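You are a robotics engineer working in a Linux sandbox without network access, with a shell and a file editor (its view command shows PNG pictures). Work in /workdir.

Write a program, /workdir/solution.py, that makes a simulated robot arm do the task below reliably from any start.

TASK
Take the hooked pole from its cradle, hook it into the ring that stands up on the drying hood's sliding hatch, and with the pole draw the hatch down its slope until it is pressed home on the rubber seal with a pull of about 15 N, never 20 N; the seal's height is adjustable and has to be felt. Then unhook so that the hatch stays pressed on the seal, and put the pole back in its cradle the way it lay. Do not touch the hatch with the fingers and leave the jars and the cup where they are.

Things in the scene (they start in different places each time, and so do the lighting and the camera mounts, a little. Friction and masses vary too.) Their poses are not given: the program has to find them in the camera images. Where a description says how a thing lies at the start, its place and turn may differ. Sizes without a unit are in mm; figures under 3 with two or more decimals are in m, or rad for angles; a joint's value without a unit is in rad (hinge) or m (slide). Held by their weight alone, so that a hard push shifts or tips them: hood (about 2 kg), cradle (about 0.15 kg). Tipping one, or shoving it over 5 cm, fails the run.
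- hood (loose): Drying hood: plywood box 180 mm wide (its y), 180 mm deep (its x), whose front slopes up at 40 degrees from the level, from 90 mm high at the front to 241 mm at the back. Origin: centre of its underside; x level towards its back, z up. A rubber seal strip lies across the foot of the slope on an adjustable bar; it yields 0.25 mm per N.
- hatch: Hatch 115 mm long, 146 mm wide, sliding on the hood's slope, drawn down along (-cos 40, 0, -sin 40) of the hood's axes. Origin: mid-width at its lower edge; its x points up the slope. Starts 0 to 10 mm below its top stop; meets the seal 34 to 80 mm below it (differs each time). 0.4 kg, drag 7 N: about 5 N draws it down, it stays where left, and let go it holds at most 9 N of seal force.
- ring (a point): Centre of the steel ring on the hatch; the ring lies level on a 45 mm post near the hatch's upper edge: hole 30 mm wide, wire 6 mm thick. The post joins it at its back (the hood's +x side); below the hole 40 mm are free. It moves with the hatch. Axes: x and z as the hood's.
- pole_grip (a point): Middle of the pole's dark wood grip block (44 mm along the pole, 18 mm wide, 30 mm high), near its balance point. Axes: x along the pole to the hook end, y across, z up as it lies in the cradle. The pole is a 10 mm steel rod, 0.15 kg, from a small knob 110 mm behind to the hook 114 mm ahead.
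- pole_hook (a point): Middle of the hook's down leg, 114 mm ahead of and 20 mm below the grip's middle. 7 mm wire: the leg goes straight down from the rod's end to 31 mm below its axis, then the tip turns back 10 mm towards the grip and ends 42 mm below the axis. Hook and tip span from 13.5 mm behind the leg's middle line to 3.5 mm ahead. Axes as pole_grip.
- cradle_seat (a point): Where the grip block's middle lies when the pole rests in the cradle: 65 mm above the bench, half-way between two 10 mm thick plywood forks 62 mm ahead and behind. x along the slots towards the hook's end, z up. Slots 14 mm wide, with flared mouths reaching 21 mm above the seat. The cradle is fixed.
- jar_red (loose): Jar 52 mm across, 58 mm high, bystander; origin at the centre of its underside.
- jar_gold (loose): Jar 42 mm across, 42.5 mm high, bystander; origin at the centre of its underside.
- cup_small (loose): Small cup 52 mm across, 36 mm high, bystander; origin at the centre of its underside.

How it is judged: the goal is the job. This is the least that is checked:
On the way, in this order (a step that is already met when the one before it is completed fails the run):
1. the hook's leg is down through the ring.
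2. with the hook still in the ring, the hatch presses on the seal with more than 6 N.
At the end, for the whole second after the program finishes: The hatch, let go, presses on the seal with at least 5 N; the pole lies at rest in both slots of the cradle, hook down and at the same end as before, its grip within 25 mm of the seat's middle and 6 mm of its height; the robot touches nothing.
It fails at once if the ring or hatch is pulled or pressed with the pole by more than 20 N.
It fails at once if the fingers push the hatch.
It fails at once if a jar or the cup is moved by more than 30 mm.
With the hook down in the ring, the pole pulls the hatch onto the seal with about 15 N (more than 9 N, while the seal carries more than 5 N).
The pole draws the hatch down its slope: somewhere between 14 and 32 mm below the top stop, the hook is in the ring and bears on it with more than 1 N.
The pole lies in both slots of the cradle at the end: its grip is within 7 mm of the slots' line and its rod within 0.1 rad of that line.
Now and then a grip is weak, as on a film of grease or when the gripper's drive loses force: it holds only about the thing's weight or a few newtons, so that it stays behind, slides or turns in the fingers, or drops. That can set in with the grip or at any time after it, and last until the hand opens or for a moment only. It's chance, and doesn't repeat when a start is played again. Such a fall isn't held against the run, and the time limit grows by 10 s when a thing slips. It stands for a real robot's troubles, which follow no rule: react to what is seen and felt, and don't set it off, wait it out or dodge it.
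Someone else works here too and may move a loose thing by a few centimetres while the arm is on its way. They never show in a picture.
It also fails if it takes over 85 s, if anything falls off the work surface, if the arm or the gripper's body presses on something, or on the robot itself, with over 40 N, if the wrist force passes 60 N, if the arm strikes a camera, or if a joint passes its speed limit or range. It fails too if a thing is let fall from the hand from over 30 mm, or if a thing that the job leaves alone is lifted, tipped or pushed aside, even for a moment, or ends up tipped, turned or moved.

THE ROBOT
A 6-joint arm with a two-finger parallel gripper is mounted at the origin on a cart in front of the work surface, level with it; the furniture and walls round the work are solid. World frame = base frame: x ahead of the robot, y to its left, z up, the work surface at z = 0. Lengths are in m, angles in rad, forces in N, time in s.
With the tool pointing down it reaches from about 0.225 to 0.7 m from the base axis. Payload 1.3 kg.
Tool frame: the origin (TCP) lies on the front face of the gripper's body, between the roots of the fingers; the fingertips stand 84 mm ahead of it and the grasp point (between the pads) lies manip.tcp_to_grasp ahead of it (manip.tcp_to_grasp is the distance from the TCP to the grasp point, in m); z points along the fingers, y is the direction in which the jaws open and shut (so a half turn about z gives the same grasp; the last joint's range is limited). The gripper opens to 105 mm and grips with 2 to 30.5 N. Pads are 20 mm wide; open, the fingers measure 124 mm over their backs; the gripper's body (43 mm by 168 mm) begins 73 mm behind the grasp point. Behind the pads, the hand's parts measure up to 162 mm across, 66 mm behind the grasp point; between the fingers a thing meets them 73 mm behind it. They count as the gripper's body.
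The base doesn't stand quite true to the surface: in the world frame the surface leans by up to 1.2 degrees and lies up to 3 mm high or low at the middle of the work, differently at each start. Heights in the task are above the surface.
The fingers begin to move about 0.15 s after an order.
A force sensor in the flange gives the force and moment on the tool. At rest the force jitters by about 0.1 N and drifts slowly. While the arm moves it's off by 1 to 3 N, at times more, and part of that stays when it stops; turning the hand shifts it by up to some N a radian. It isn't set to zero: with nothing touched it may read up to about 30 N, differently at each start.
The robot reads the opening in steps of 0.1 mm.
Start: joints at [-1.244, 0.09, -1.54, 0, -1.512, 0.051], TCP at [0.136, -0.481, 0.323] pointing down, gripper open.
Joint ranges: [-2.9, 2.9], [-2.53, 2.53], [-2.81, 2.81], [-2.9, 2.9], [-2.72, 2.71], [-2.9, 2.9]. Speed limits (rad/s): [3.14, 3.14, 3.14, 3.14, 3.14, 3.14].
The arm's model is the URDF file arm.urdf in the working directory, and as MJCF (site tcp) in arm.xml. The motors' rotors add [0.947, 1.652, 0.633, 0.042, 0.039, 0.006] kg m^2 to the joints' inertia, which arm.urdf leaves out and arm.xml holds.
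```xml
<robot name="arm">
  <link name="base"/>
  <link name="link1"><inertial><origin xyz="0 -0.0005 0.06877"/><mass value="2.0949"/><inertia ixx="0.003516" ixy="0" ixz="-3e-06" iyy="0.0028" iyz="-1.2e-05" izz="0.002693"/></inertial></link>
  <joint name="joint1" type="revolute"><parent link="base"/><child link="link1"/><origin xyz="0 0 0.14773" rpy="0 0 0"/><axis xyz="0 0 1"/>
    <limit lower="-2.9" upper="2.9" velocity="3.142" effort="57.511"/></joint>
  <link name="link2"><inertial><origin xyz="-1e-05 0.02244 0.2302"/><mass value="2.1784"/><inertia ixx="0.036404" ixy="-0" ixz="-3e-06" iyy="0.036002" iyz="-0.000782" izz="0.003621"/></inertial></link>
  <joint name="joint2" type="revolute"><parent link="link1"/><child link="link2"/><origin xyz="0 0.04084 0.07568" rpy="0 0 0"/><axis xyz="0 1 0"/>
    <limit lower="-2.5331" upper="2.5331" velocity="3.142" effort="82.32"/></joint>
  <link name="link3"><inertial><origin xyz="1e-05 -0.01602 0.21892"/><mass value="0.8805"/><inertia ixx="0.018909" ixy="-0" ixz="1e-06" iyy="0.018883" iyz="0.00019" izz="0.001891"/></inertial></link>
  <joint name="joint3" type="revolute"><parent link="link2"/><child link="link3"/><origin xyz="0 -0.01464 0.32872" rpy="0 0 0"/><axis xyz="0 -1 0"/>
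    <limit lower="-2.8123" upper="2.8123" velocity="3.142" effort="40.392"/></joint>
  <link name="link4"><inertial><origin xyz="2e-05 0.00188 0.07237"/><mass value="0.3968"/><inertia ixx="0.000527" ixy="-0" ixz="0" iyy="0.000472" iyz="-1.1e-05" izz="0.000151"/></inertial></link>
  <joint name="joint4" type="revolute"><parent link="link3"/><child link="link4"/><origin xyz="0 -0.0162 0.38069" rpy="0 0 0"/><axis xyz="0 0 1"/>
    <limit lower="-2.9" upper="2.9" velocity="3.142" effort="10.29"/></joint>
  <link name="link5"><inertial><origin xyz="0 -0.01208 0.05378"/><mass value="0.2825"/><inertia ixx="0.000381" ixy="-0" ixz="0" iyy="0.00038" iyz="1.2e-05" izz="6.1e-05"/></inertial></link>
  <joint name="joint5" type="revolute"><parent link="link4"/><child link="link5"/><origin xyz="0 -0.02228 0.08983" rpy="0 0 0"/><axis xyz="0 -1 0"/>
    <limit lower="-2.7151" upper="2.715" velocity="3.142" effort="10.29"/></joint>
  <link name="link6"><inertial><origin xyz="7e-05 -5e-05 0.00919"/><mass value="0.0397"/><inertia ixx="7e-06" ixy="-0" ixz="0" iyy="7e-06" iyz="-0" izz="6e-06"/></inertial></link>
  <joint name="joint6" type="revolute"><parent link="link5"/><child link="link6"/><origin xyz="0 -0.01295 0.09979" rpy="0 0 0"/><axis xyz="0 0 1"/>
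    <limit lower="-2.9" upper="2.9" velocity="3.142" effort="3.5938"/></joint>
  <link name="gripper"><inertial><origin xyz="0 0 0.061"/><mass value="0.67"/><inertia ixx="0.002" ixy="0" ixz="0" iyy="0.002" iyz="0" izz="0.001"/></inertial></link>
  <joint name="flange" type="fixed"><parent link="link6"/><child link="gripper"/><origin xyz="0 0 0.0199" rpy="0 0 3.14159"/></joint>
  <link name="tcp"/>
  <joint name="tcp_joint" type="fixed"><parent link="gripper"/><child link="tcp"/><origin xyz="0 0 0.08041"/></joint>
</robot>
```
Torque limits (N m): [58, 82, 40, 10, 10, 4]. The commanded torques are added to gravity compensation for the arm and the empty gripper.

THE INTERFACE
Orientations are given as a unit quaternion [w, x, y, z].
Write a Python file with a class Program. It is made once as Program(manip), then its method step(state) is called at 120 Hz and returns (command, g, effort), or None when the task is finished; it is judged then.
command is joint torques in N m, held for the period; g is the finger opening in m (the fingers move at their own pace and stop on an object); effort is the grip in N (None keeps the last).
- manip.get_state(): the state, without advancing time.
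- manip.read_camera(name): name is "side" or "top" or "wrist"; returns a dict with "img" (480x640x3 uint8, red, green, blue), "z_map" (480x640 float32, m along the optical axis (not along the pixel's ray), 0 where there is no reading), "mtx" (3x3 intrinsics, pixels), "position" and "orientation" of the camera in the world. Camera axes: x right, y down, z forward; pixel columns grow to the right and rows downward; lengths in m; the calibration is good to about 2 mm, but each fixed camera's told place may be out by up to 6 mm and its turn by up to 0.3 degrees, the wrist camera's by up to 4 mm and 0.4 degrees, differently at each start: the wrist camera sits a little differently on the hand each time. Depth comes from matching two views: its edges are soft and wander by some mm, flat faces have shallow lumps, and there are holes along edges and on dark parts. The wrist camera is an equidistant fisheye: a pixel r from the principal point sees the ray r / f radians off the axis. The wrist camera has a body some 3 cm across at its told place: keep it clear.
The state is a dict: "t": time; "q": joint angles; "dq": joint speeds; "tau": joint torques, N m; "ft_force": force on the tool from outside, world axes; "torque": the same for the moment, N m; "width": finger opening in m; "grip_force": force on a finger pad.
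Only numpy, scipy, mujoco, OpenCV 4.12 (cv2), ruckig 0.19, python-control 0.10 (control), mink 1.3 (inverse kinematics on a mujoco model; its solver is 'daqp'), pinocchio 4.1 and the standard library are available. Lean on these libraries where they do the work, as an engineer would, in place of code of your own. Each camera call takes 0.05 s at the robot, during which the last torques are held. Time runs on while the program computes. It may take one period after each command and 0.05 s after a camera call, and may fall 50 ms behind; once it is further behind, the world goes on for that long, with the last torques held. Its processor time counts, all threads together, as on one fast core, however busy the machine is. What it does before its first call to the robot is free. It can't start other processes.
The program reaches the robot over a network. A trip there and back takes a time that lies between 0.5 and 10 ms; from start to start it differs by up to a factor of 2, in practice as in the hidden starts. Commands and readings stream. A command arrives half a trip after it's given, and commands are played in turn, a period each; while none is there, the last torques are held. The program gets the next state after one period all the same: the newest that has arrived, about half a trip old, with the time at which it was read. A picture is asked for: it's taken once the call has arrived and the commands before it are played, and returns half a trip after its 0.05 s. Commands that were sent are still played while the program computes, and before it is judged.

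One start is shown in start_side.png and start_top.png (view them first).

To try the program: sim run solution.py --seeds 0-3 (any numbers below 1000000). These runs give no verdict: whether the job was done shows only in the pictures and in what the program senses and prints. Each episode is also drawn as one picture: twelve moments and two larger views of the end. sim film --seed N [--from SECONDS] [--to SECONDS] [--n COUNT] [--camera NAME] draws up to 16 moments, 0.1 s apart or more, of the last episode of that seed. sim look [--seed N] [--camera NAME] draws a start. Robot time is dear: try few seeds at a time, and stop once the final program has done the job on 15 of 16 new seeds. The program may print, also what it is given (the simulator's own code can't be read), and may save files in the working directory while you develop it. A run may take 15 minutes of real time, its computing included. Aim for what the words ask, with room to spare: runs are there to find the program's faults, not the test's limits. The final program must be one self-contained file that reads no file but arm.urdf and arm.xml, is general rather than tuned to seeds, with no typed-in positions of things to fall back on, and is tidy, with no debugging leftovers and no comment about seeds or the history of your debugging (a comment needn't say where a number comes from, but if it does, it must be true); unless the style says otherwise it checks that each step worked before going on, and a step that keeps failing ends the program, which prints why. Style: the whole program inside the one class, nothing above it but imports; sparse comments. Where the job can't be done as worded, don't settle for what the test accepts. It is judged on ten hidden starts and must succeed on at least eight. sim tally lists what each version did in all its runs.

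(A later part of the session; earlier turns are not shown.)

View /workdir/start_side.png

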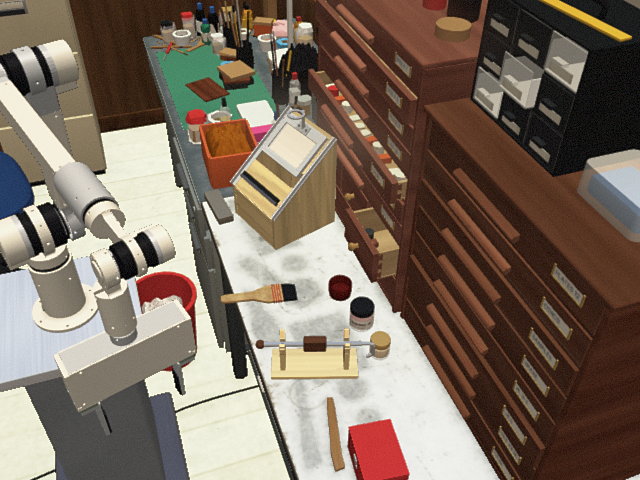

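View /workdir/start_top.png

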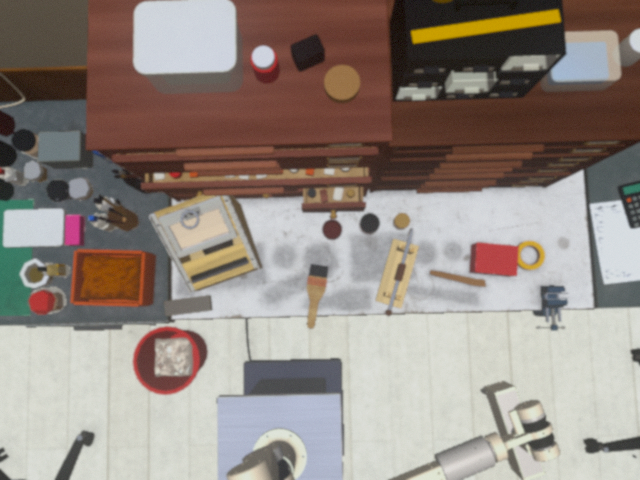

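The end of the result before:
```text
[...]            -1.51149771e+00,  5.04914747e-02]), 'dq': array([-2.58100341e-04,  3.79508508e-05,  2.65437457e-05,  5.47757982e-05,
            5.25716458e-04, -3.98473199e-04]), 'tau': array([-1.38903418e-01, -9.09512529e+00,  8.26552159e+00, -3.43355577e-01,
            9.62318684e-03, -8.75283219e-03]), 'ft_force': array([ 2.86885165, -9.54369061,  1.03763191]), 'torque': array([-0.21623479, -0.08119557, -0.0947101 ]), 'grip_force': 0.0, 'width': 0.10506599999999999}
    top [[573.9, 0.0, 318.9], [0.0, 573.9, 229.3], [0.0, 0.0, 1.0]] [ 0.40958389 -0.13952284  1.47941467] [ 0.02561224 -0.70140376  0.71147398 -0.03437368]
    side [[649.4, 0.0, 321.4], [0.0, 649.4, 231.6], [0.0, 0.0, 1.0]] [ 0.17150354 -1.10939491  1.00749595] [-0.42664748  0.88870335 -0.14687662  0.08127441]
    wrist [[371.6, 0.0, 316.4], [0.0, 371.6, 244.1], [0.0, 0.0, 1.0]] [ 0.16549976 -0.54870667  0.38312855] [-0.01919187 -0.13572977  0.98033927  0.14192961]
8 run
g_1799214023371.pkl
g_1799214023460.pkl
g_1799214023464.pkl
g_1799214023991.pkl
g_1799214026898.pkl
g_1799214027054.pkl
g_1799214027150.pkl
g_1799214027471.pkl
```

```bash
cd /workdir; cat > u.py <<'E'
import numpy as np, pickle, glob, cv2
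from scipy.spatial.transform import Rotation as Ro
import matplotlib; matplotlib.use('Agg')
import matplotlib.pyplot as plt
def RR(c): return Ro.from_quat(np.roll(c['orientation'],-1)).as_matrix()
def cloud(c,fish=False):
    K=c['mtx']; v,u=np.mgrid[:480,:640]
    x=(u-K[0,2])/K[0,0]; y=(v-K[1,2])/K[1,1]
    if fish:
        r=np.hypot(x,y)+1e-9; s=np.tan(r)/r; x=x*s;y=y*s
    z=c['z_map']; P=np.dstack([x*z,y*z,z])
    return P@RR(c).T+c['position'], z>0
E
cat > v1.py <<'E'
from u import *
fs=sorted(glob.glob('d/g_*'))
o=pickle.load(open(fs[0],'rb'))
fig,a=plt.subplots(2,2,figsize=(18,14))
for i,n in enumerate(('top','side')):
    P,ok=cloud(o[n]); m=ok&(P[...,0]>.2)&(P[...,0]<.9)&(abs(P[...,1])<.6)&(P[...,2]>-.05)
    p=P[m]; k=np.argsort(p[:,2]); p=p[k]
    s=a[0,i].scatter(-p[:,1],p[:,0],c=p[:,2],s=6,vmin=-.01,vmax=.5,cmap='turbo'); a[0,i].set_aspect(1); plt.colorbar(s)
    a[1,i].scatter(-p[:,1],p[:,0],c=o[n]['img'][m][k]/255,s=6); a[1,i].set_aspect(1)
plt.tight_layout();plt.savefig('a.png',dpi=90)
ims=[cv2.resize(pickle.load(open(f,'rb'))['top']['img'][150:350,120:480],None,fx=2,fy=2,interpolation=cv2.INTER_CUBIC) for f in fs]
cv2.imwrite('b.png',np.vstack([np.hstack(ims[i:i+2]) for i in range(0,8,2)])[...,::-1])
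E
python3 v1.py
```

View /workdir/a.png

View /workdir/b.png

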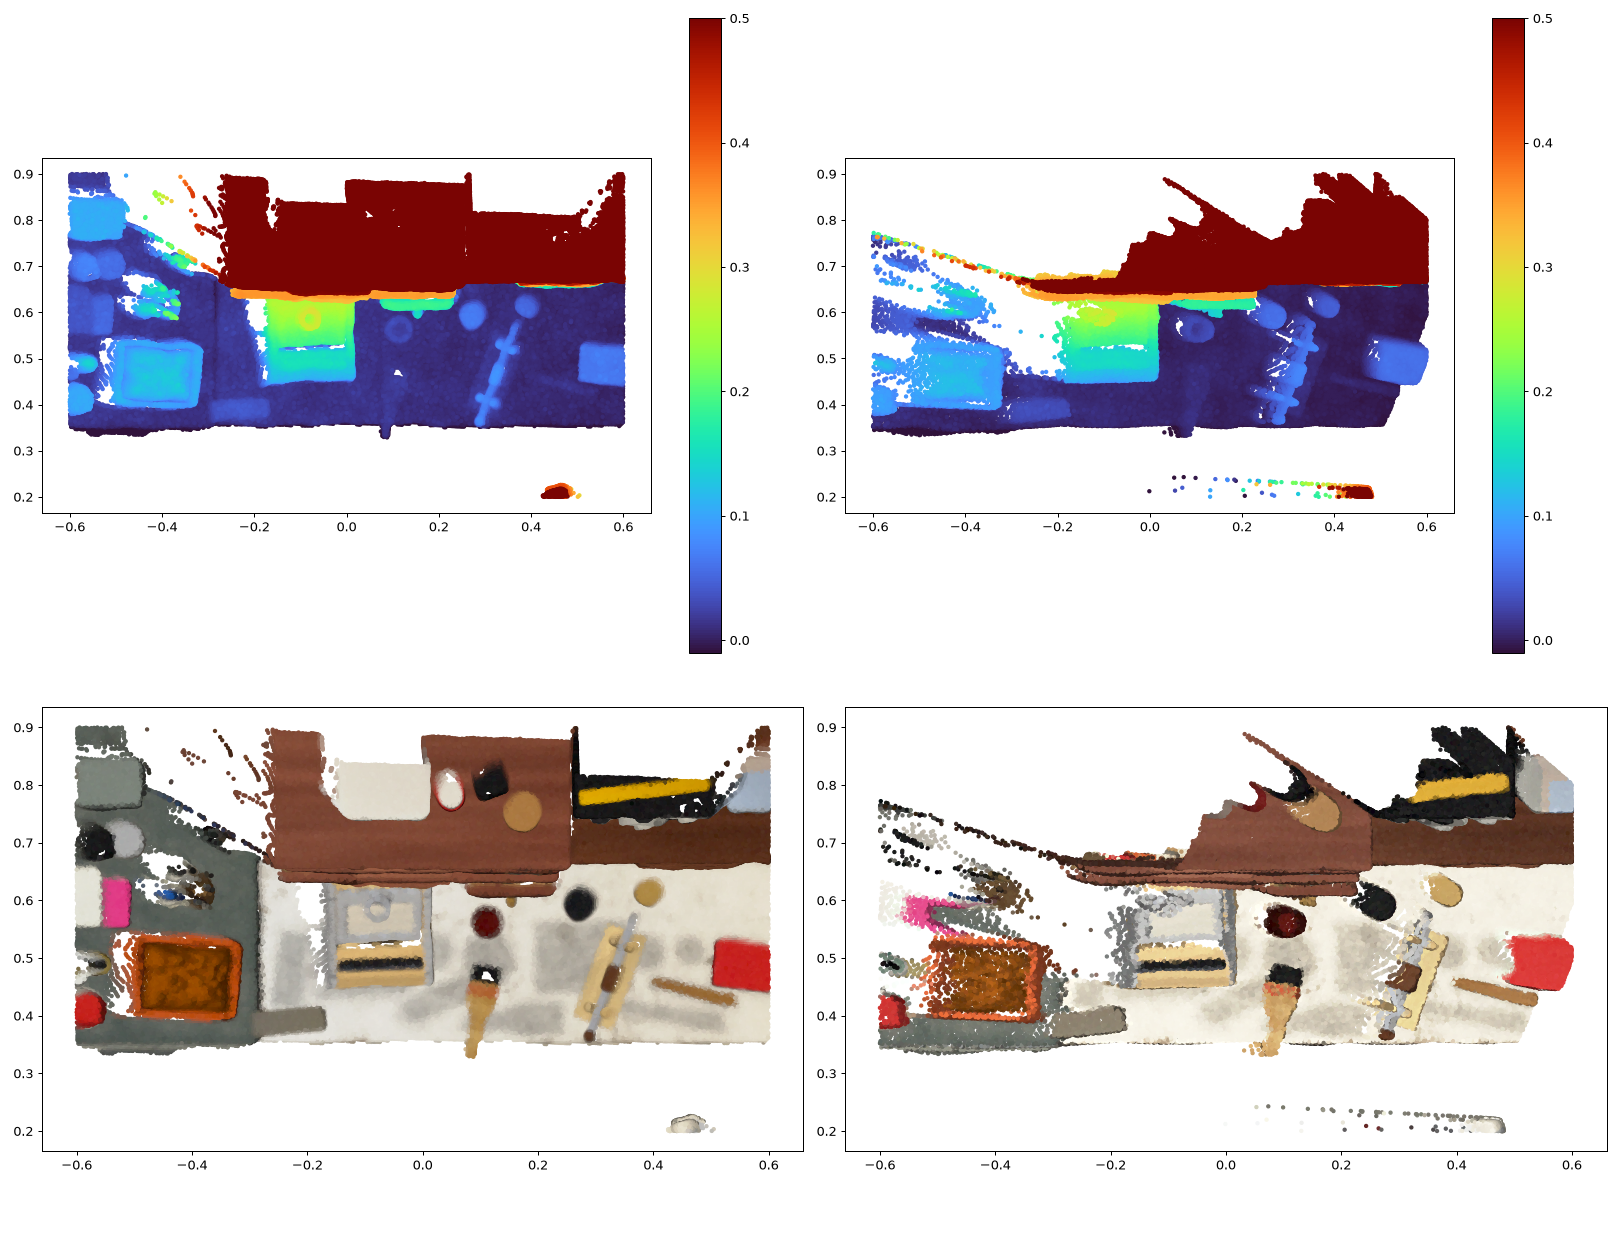

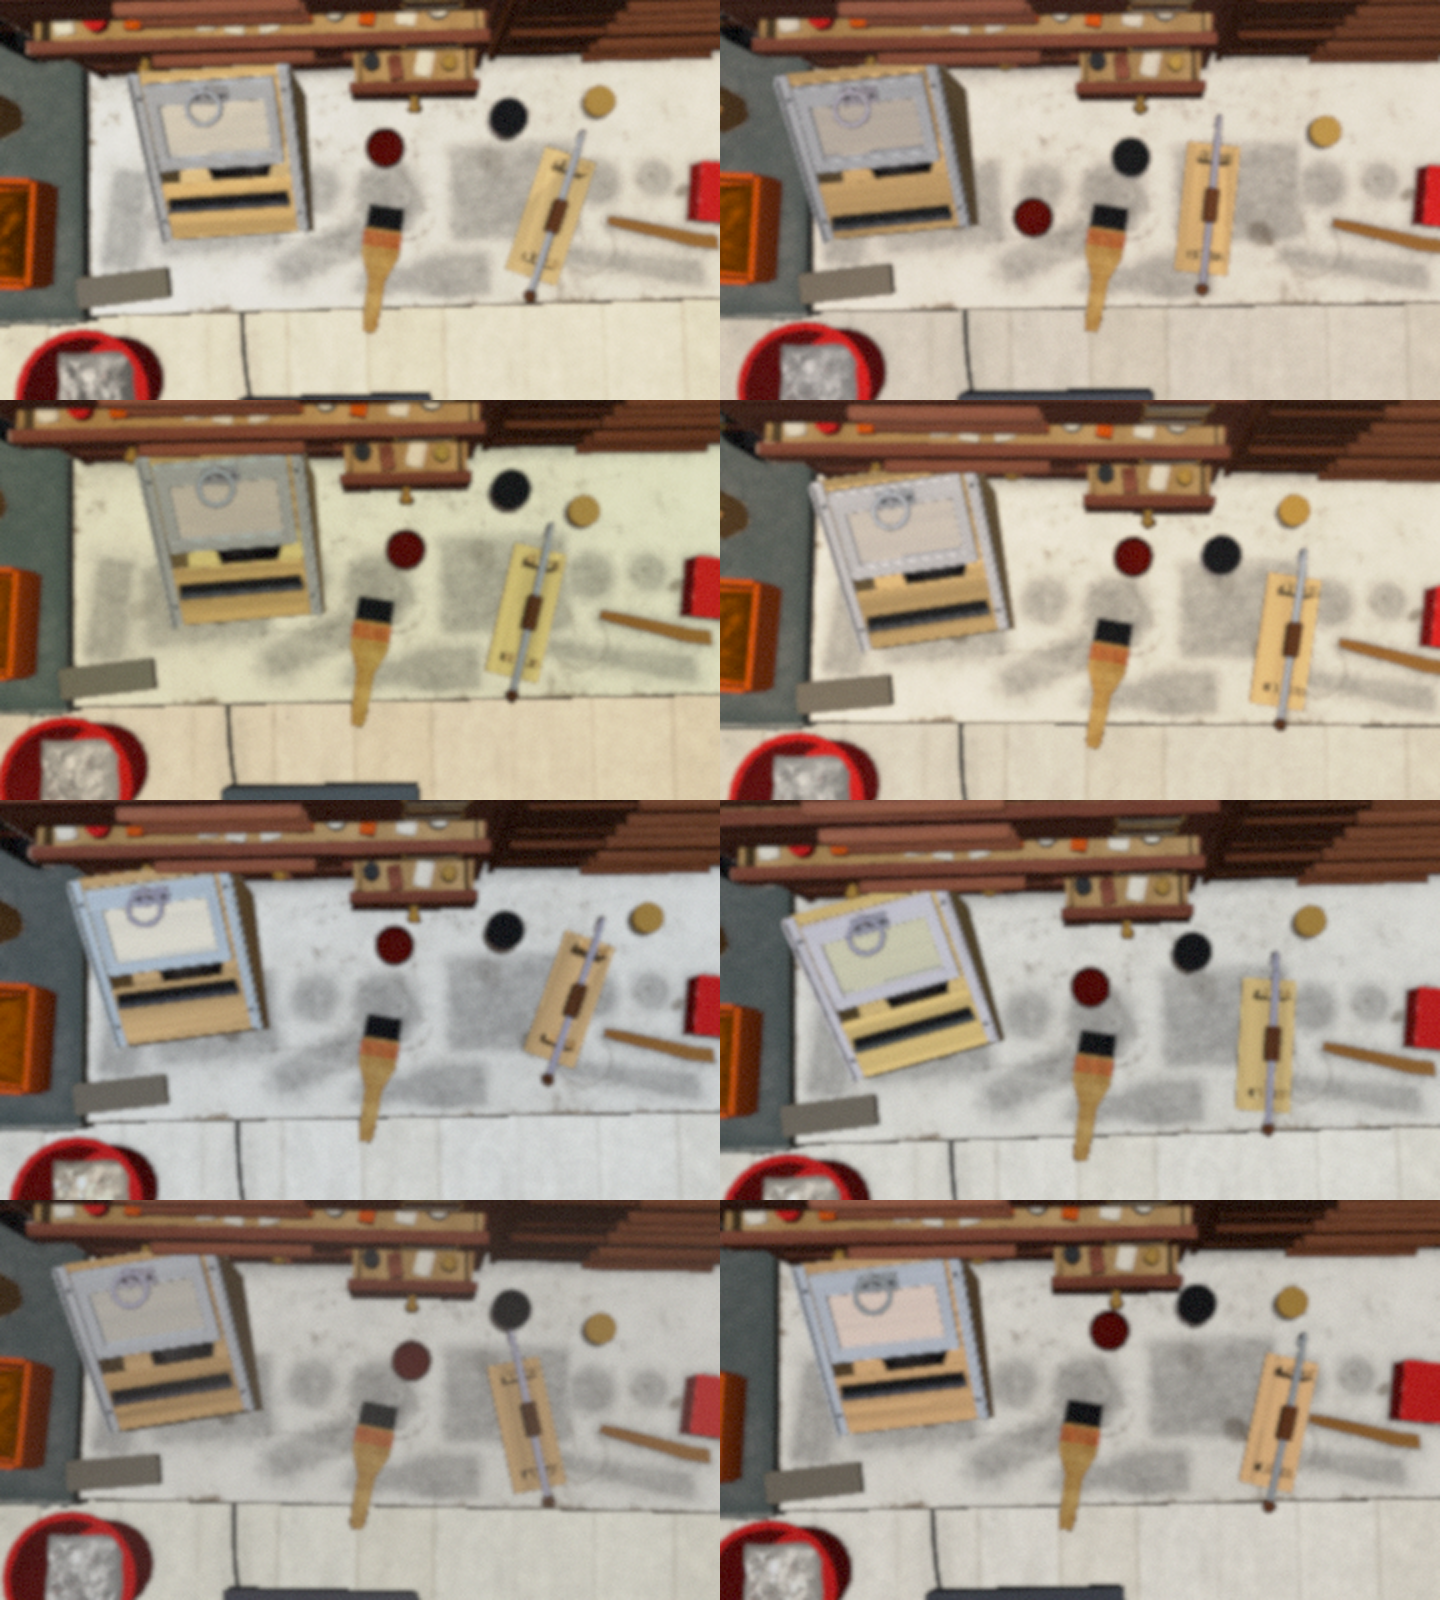

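```bash
cd /workdir; cat > v2.py <<'E'
from u import *
import time
fs=sorted(glob.glob('d/g_*'))
def hmap(c):
    P,ok=cloud(c); P=P[ok]
    P=P[(P[:,0]>.2)&(P[:,0]<.76)&(abs(P[:,1])<.7)&(P[:,2]>-.04)]
    b=P[abs(P[:,2])<.025][::10]; A=np.c_[b[:,:2],np.ones(len(b))]; k=np.ones(len(b),bool)
    for tol in (.008,.004,.003,.003):
        w=np.linalg.lstsq(A[k],b[k,2],rcond=None)[0]; k=abs(A@w-b[:,2])<tol
    h=P[:,2]-P[:,:2]@w[:2]-w[2]
    return P,h,w
fig,a=plt.subplots(4,2,figsize=(20,16))
for f,ax in zip(fs,a.flat):
    o=pickle.load(open(f,'rb')); P,h,w=hmap(o['top']); print(w, hmap(o['side'])[2])
    k=np.argsort(h)
    ax.scatter(-P[k,1],P[k,0],c=h[k],s=12,vmin=0,vmax=.4,cmap='nipy_spectral'); ax.set_aspect(1); ax.set_xlim(-.3,.5); ax.set_ylim(.33,.7); ax.grid()
plt.tight_layout();plt.savefig('a.png',dpi=90)
import mujoco
m=mujoco.MjModel.from_xml_path('arm.xml');d=mujoco.MjData(m);d.qpos[:]=o['st']['q'];mujoco.mj_forward(m,d)
R=d.site_xmat[0].reshape(3,3);print(R, R.T@(o['wrist']['position']-d.site_xpos[0]), R.T@RR(o['wrist']))
fig,a=plt.subplots(2,2,figsize=(18,12))
P,h,w=hmap(o['top']);S,hs,_=hmap(o['side'])
for ax,(y0,y1) in zip(a.flat,((.08,.12),(0.0,.2),(-.25,-.05),(-.5,-.25))):
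    k=(P[:,1]>y0)&(P[:,1]<y1); ax.plot(P[k,0],h[k],'.',ms=2);k=(S[:,1]>y0)&(S[:,1]<y1); ax.plot(S[k,0],hs[k],'.',ms=2);ax.set_aspect(1);ax.grid()
plt.tight_layout();plt.savefig('b.png',dpi=90)
E
python3 v2.py
```

View /workdir/a.png

View /workdir/b.png

```text
[0.00236617 0.01139176 0.00649608] [ 0.00515707  0.01685084 -0.00017504]
[ 0.01491539  0.0001763  -0.00717865] [ 0.02348087  0.00585448 -0.01937542]
[-1.76554525e-02 -7.00998685e-05  4.67862559e-03] [-0.01494522 -0.00087467  0.00747369]
[-0.00546299  0.00687835  0.0047889 ] [-0.00655097  0.01257916  0.00311833]
[-0.00375484  0.01198057  0.00298015] [0.00038968 0.01855641 0.0019985 ]
[-0.01294408 -0.00358453  0.00253753] [-0.01589901 -0.00312249  0.01176212]
[-0.01291576 -0.00274689  0.01034715] [-0.01023533  0.00357582  0.01275282]
[ 0.00834768  0.01171665 -0.00690851] [0.00803963 0.0159558  0.0003516 ]
[[ 2.72323621e-01 -9.62205420e-01 -7.58396816e-04]
 [-9.62201988e-01 -2.72324675e-01  2.57004481e-03]
 [-2.67944121e-03  2.98470166e-05 -9.99996410e-01]] [ 0.07330872 -0.00981059 -0.06179867] [[-7.81380787e-04 -9.59731754e-01 -2.80916980e-01]
 [ 9.99999261e-01 -4.88378352e-04 -1.11302634e-03]
 [ 9.31012947e-04 -2.80917642e-01  9.59731427e-01]]
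```

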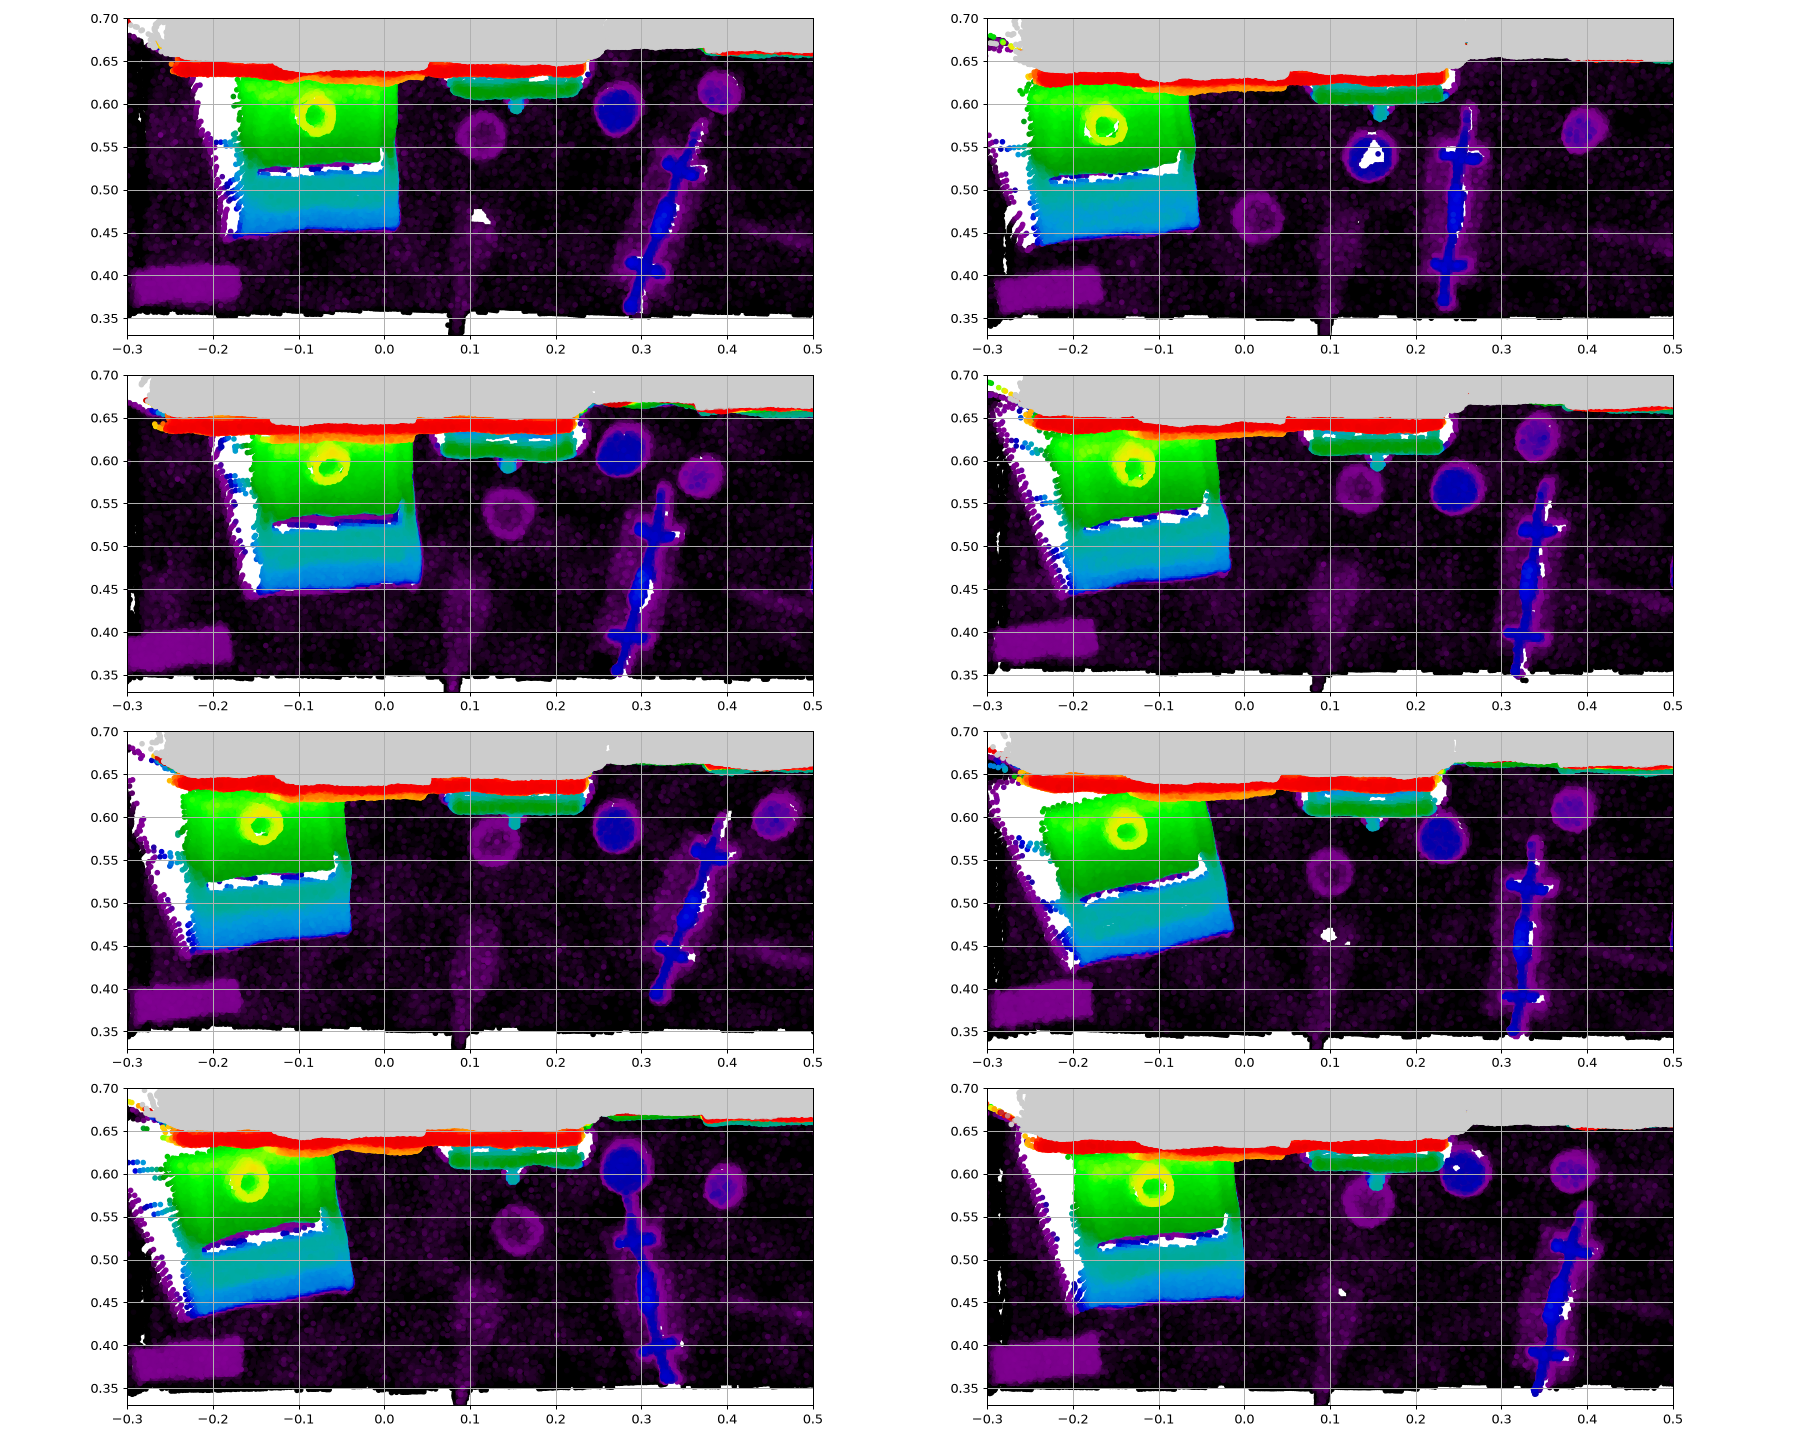

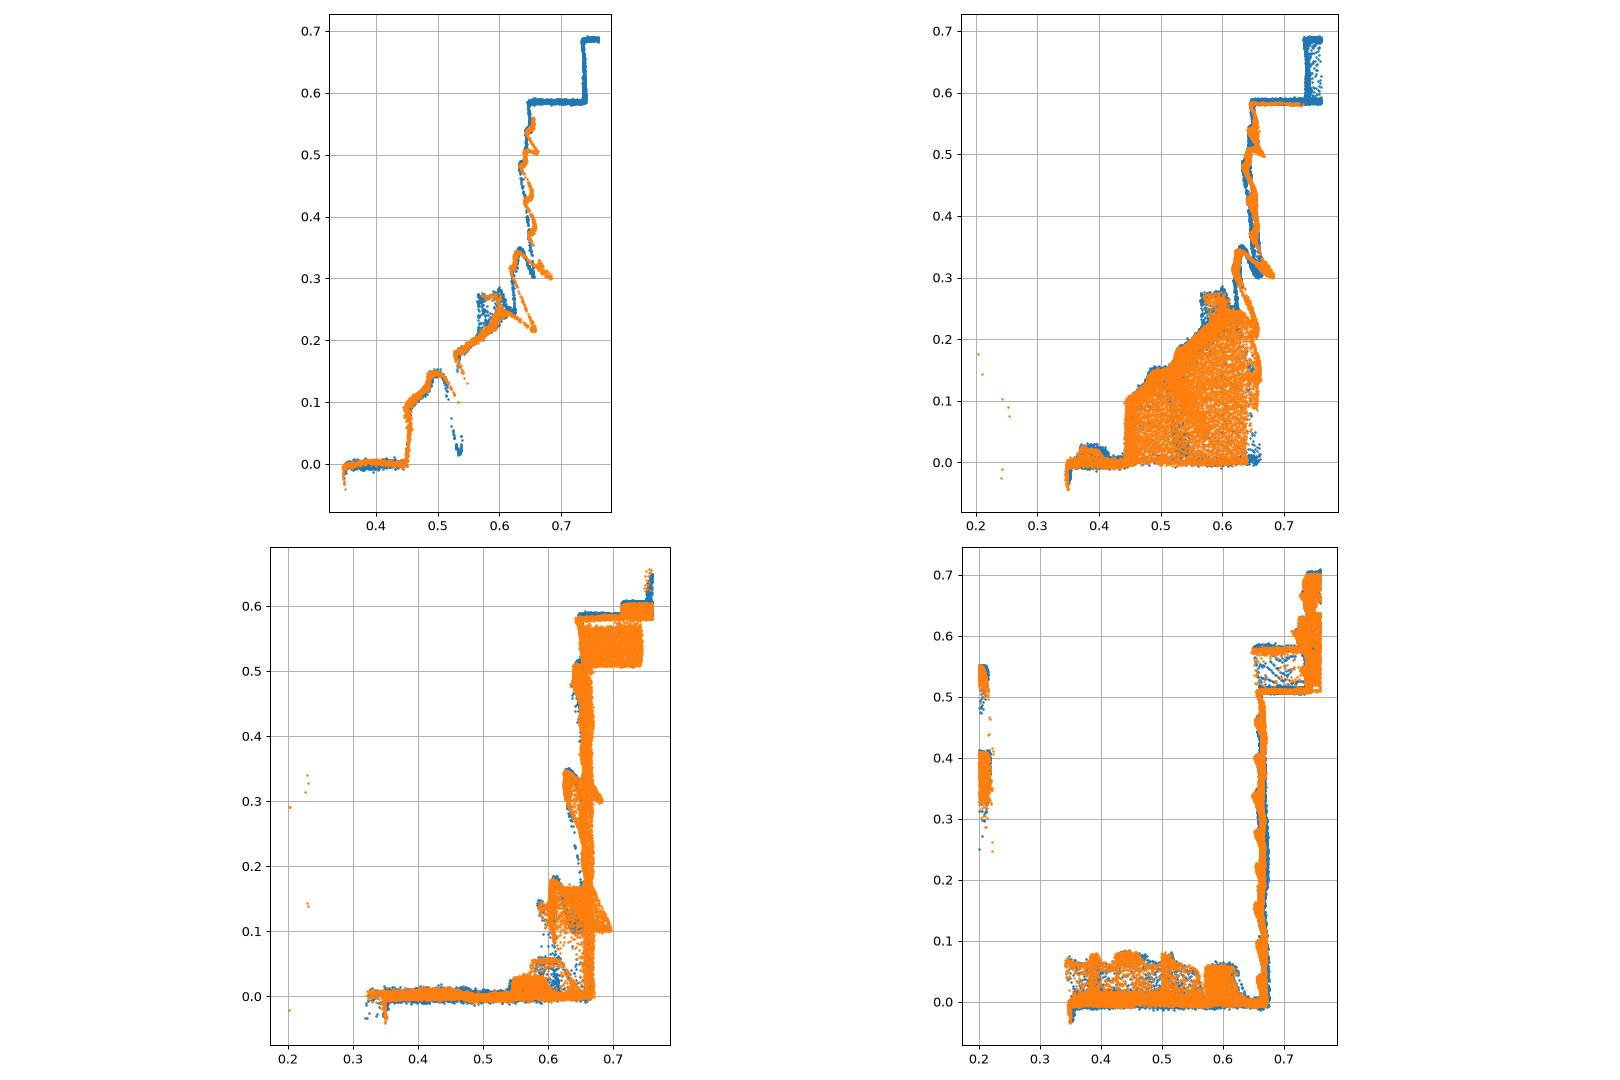

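```bash
cd /workdir; cat > ex.py <<'E'
import numpy as np, cv2, mujoco, mink, ruckig, pickle, time
from scipy.spatial.transform import Rotation
class Program:
    DT=1/120
    def __init__(self, manip):
        self.manip=manip
        self.model=mujoco.MjModel.from_xml_path('arm.xml'); self.model.opt.gravity[:]=0
        self.data=mujoco.MjData(self.model)
        self.ik=mink.Configuration(self.model)
        self.task=mink.FrameTask('tcp','site',1.0,0.3,lm_damping=1e-6)
        self.limits=[mink.ConfigurationLimit(self.model)]
        self.reach=manip.tcp_to_grasp
        self.state=manip.get_state()
        self.q=self.state['q'].copy(); self.dq=np.zeros(6); self.ddq=np.zeros(6); self.qp=self.q.copy()
        self.p,self.R=self.fk(self.q)
        self.integral=np.zeros(6); self.opening=.105; self.effort=30.
        self.log=[]; self.pics={}
        self.plan=self.job()
    def fk(self,q):
        self.data.qpos[:]=q; mujoco.mj_kinematics(self.model,self.data)
        R=self.data.site_xmat[0].reshape(3,3).copy()
        return self.data.site_xpos[0]+R[:,2]*self.reach,R
    def step(self,state):
        self.state=state
        try: next(self.plan)
        except StopIteration:
            pickle.dump((self.log,self.pics),open('/workdir/d/e_%d.pkl'%(time.time()*1000),'wb')); return None
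        dq=(self.q-self.qp)/self.DT; self.ddq+=0.5*((dq-self.dq)/self.DT-self.ddq); self.dq=dq; self.qp=self.q.copy()
        d=self.data; d.qpos[:]=self.q; d.qvel[:]=dq; mujoco.mj_forward(self.model,d)
        M=np.zeros((6,6)); mujoco.mj_fullM(self.model,M,d.qM) if hasattr(d,'qM') else mujoco.mj_fullM(self.model,d,M)
        e=self.q-2*self.DT*dq-state['q']; de=dq-1.5*self.DT*self.ddq-state['dq']
        w=22
        self.integral+=M@e*w**3*.25*self.DT
        tau=M@(self.ddq+w*w*e+1.6*w*de)+self.integral+d.qfrc_bias
        self.log.append(np.r_[state['t'],self.q,state['q'],state['dq'],tau,state['ft_force'],state['torque'],state['width'],state['grip_force'],self.integral,state['tau']])
        return tau,self.opening,self.effort
    def aim(self,p,R):
        self.p,self.R=p,R
        self.task.set_target(mink.SE3.from_rotation_and_translation(mink.SO3.from_matrix(R),p-R[:,2]*self.reach))
        self.ik.update(self.q)
        for _ in range(2):
            self.ik.integrate_inplace(mink.solve_ik(self.ik,[self.task],1.0,'daqp',damping=1e-9,limits=self.limits),1.0)
        self.q=self.ik.q.copy()
    def move(self,p,R,v=.3):
        p0,R0=self.p,self.R; rv=Rotation.from_matrix(R@R0.T).as_rotvec()
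        L=max(np.linalg.norm(p-p0),.25*np.linalg.norm(rv),1e-4)
        i=ruckig.InputParameter(1); i.target_position=[L]; i.max_velocity=[v]; i.max_acceleration=[.8]; i.max_jerk=[5.]
        tr=ruckig.Trajectory(1); ruckig.Ruckig(1).calculate(i,tr)
        for t in np.arange(self.DT,tr.duration+self.DT,self.DT):
            s=tr.at_time(min(t,tr.duration))[0][0]/L
            self.aim(p0+s*(p-p0),Rotation.from_rotvec(s*rv).as_matrix()@R0); yield
    def wait(self,T):
        for _ in range(int(T/self.DT)): yield
    def snap(self,n,c='wrist'):
        yield from self.wait(.35)
        self.pics[n]=self.manip.read_camera(c); self.pics[n]['st']=self.state; self.pics[n]['fk']=self.fk(self.state['q']); yield
    def hand(self,yaw,pitch=0):
        return Rotation.from_euler('ZYX',[yaw,-pitch,np.pi]).as_matrix()
    def survey(self,c):
        K=c['mtx']; v,u=np.mgrid[:480,:640]; z=c['z_map']
        P=np.dstack([(u-K[0,2])/K[0,0]*z,(v-K[1,2])/K[1,1]*z,z])[z>0]@Rotation.from_quat(np.roll(c['orientation'],-1)).as_matrix().T+c['position']
        P=P[(P[:,0]>.2)&(P[:,0]<.76)&(abs(P[:,1])<.7)&(P[:,2]>-.04)]
        b=P[abs(P[:,2])<.025][::10]; A=np.c_[b[:,:2],np.ones(len(b))]; k=np.ones(len(b),bool)
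        for tol in (.008,.004,.003,.003):
            w=np.linalg.lstsq(A[k],b[k,2],rcond=None)[0]; k=abs(A@w-b[:,2])<tol
        h=P[:,2]-P[:,:2]@w[:2]-w[2]
        g=.004; H=np.full((250,450),np.nan,np.float32); ij=np.rint((P[:,:2]-[0,-.9])/g).astype(int); np.fmax.at(H,tuple(ij.T),h)
        def match(T,lo,hi,cap,st):
            C=np.argwhere((H>lo)&(H<hi)); C=C[(C%st==0).all(1)]; best=(9,)
            for yaw in np.radians(np.arange(-88,90,4)):
                o=np.rint(T[:,:2]@np.array([[np.cos(yaw),np.sin(yaw)],[-np.sin(yaw),np.cos(yaw)]])/g).astype(int)
                e=np.fmin(abs(H.ravel()[(C@[450,1])[:,None]+o@[450,1]]-T[:,2]),cap).mean(1); k=e.argmin()
                if e[k]<best[0]: best=(e[k]/1,C[k]*g+[0,-.9],yaw)
            return best
        T=[(x,0,.068) for x in np.arange(-.1,.101,.01) if abs(x)>.025]+[(x,0,.078) for x in(-.014,-.007,0,.007,.014)]+[(x,y,.075) for x in(-.062,.062) for y in(-.014,.014)]+[(x,y,.01) for x in(-.09,-.035,0,.035,.09) for y in(-.024,.024)]
        pole=match(np.array(T),.07,.09,.025,1)
        T=[(x,y,.173+x*.839) for x in(-.08,-.06,-.04,.01,.03,.05,.07) for y in(-.08,-.04,.04,.08)]+[(-.105,y,0) for y in(-.08,-.04,0,.04,.08)]+[(x,y,0) for x in(-.08,-.03,.03) for y in(-.105,.105)]
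        hood=match(np.array(T),.15,.2,.025,1)
        _,c0,yaw=hood; d=P[:,:2]-c0; x=d@[np.cos(yaw),np.sin(yaw)]; y=d@[-np.sin(yaw),np.cos(yaw)]
        k=(abs(y)<.035)&(x>-.03)&(x<.075)&(h-.173-x*.839>.03)&(h<.29)
        return w,pole,hood,np.median(P[k],0)
    def job(self):
        self.pics['top']=self.manip.read_camera('top')
        w,pole,hood,ring=self.survey(self.pics['top']); print(w,pole,hood,ring)
        g=np.r_[pole[1],pole[1]@w[:2]+w[2]+.065]; R=self.hand(pole[2]); Z=np.array([0,0,1.])
        yield
        yield from self.move(g+.12*Z-.03*R[:,0],R)
        yield from self.snap('p12')
        self.opening=.05
        yield from self.move(g+.05*Z,R)
        yield from self.snap('p5')
        yield from self.move(g,R)
        yield from self.snap('p0')
        self.opening=0
        yield from self.wait(.8)
        yield from self.snap('held0')
        yield from self.move(g+.1*Z,R,.1)
        yield from self.snap('held')
        yield from self.snap('side1','side')
        Rh=self.hand(hood[2],np.radians(22)); hook=np.array([.114,0,.02]); X=self.hand(hood[2])[:,0]
        yield from self.move(np.array([.43,g[1],.27]),Rh)
        yield from self.snap('tilt')
        yield from self.move(ring+.06*Z-.04*X-Rh@hook,Rh)
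        yield from self.snap('r1')
        yield from self.move(ring+.04*Z-.025*X-Rh@hook,Rh)
        yield from self.snap('r2')
        yield from self.snap('side2','side')
        yield from self.snap('top2','top')
        yield from self.move(ring+.06*Z-.04*X-Rh@hook,Rh)
        yield from self.move(np.array([.43,g[1],.27]),R)
        yield from self.move(g+.06*Z,R)
        yield from self.snap('back')
        yield from self.move(g+.002*Z,R,.05)
        self.opening=.05
        yield from self.wait(.6)
        yield from self.snap('rel')
E
python3 - <<'E'
import ex,pickle,glob,time,mujoco
print(mujoco.__version__)
class M:
    tcp_to_grasp=.0728
    def get_state(s): return o['st']
    def read_camera(s,c): return dict(o[c])
for f in sorted(glob.glob('d/g_*')):
    o=pickle.load(open(f,'rb')); p=ex.Program(M()); t=time.time(); print(p.survey(o['top'])[1:],time.time()-t)
t=time.time()
for i in range(500): p.step(o['st'])
print(time.time()-t,p.q)
E
```

```text
3.10.0
((np.float64(0.0042920327242463845), array([ 0.464, -0.324]), np.float64(-0.3490658503988659)), (np.float64(0.006653164715521422), array([0.536, 0.072]), np.float64(0.06981317007977318)), array([0.58359714, 0.07455968, 0.27442931])) 0.04857063293457031
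((np.float64(0.004812925380308714), array([ 0.476, -0.244]), np.float64(-0.13962634015954636)), (np.float64(0.0070103284844642705), array([0.532, 0.156]), np.float64(0.06981317007977318)), array([0.57881637, 0.16166687, 0.26499577])) 0.049581289291381836
((np.float64(0.0054023585318013975), array([ 0.456, -0.3  ]), np.float64(-0.2792526803190927)), (np.float64(0.005897118745202151), array([0.54 , 0.056]), np.float64(0.06981317007977318)), array([0.5969874 , 0.06336692, 0.26235604])) 0.04364633560180664
((np.float64(0.005820202661212535), array([ 0.46 , -0.332]), np.float64(-0.13962634015954636)), (np.float64(0.0067500384985603), array([0.544, 0.116]), np.float64(0.13962634015954636)), array([0.59791185, 0.12634695, 0.26920533])) 0.044245243072509766
((np.float64(0.006731993492153874), array([ 0.5  , -0.356]), np.float64(-0.3490658503988659)), (np.float64(0.007594405233673034), array([0.54 , 0.136]), np.float64(0.13962634015954636)), array([0.59285779, 0.14042691, 0.26822244])) 0.04567241668701172
((np.float64(0.0068630351475040844), array([ 0.452, -0.324]), np.float64(-0.06981317007977318)), (np.float64(0.0054233436244999905), array([0.532, 0.116]), np.float64(0.20943951023931956)), array([0.58349052, 0.13653183, 0.26037297])) 0.04757237434387207
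((np.float64(0.006772111051503038), array([ 0.46 , -0.308]), np.float64(0.20943951023931956)), (np.float64(0.006301751994482984), array([0.54 , 0.136]), np.float64(0.20943951023931956)), array([0.58983769, 0.15463337, 0.26859643])) 0.048166751861572266
((np.float64(0.006000420138878484), array([ 0.448, -0.364]), np.float64(-0.20943951023931956)), (np.float64(0.007128749945112083), array([0.536, 0.104]), np.float64(0.06981317007977318)), array([0.58612305, 0.10593848, 0.26642449])) 0.05099058151245117
[ 0.00834768  0.01171665 -0.00690851] (np.float64(0.006000420138878484), array([ 0.448, -0.364]), np.float64(-0.20943951023931956)) (np.float64(0.007128749945112083), array([0.536, 0.104]), np.float64(0.06981317007977318)) [0.58612305 0.10593848 0.26642449]
Traceback (most recent call last):
  File "<stdin>", line 10, in <module>
  File "/workdir/ex.py", line 30, in step
    M=np.zeros((6,6)); mujoco.mj_fullM(self.model,M,d.qM) if hasattr(d,'qM') else mujoco.mj_fullM(self.model,d,M)
                       ~~~~~~~~~~~~~~~^^^^^^^^^^^^^^^^^^^
TypeError: mj_fullM(): incompatible function arguments. The following argument types are supported:
    1. (m: mujoco._structs.MjModel, d: mujoco._structs.MjData, dst: typing.Annotated[numpy.typing.NDArray[numpy.float64], "[m, n]", "flags.writeable", "flags.c_contiguous"]) -> None

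Invoked with: <mujoco._structs.MjModel object at 0x7f4439483170>, array([[0., 0., 0., 0., 0., 0.],
       [0., 0., 0., 0., 0., 0.],
       [0., 0., 0., 0., 0., 0.],
       [0., 0., 0., 0., 0., 0.],
       [0., 0., 0., 0., 0., 0.],
       [0., 0., 0., 0., 0., 0.]]), array([ 1.37810636e+00,  2.36662233e+00, -3.27703968e-02,  1.02905341e+00,
       -3.58000440e-01,  4.02243491e-03,  6.85322651e-02, -1.62695995e-02,
        1.65926078e-02,  6.99022806e-02,  6.49503213e-02, -2.93354169e-04,
        2.94695893e-02,  1.65626799e-02,  3.54271249e-03,  7.48600029e-03,
       -2.00764490e-07,  5.99361587e-05, -3.58061446e-07, -2.45157703e-07,
       -1.00460769e-03])
```

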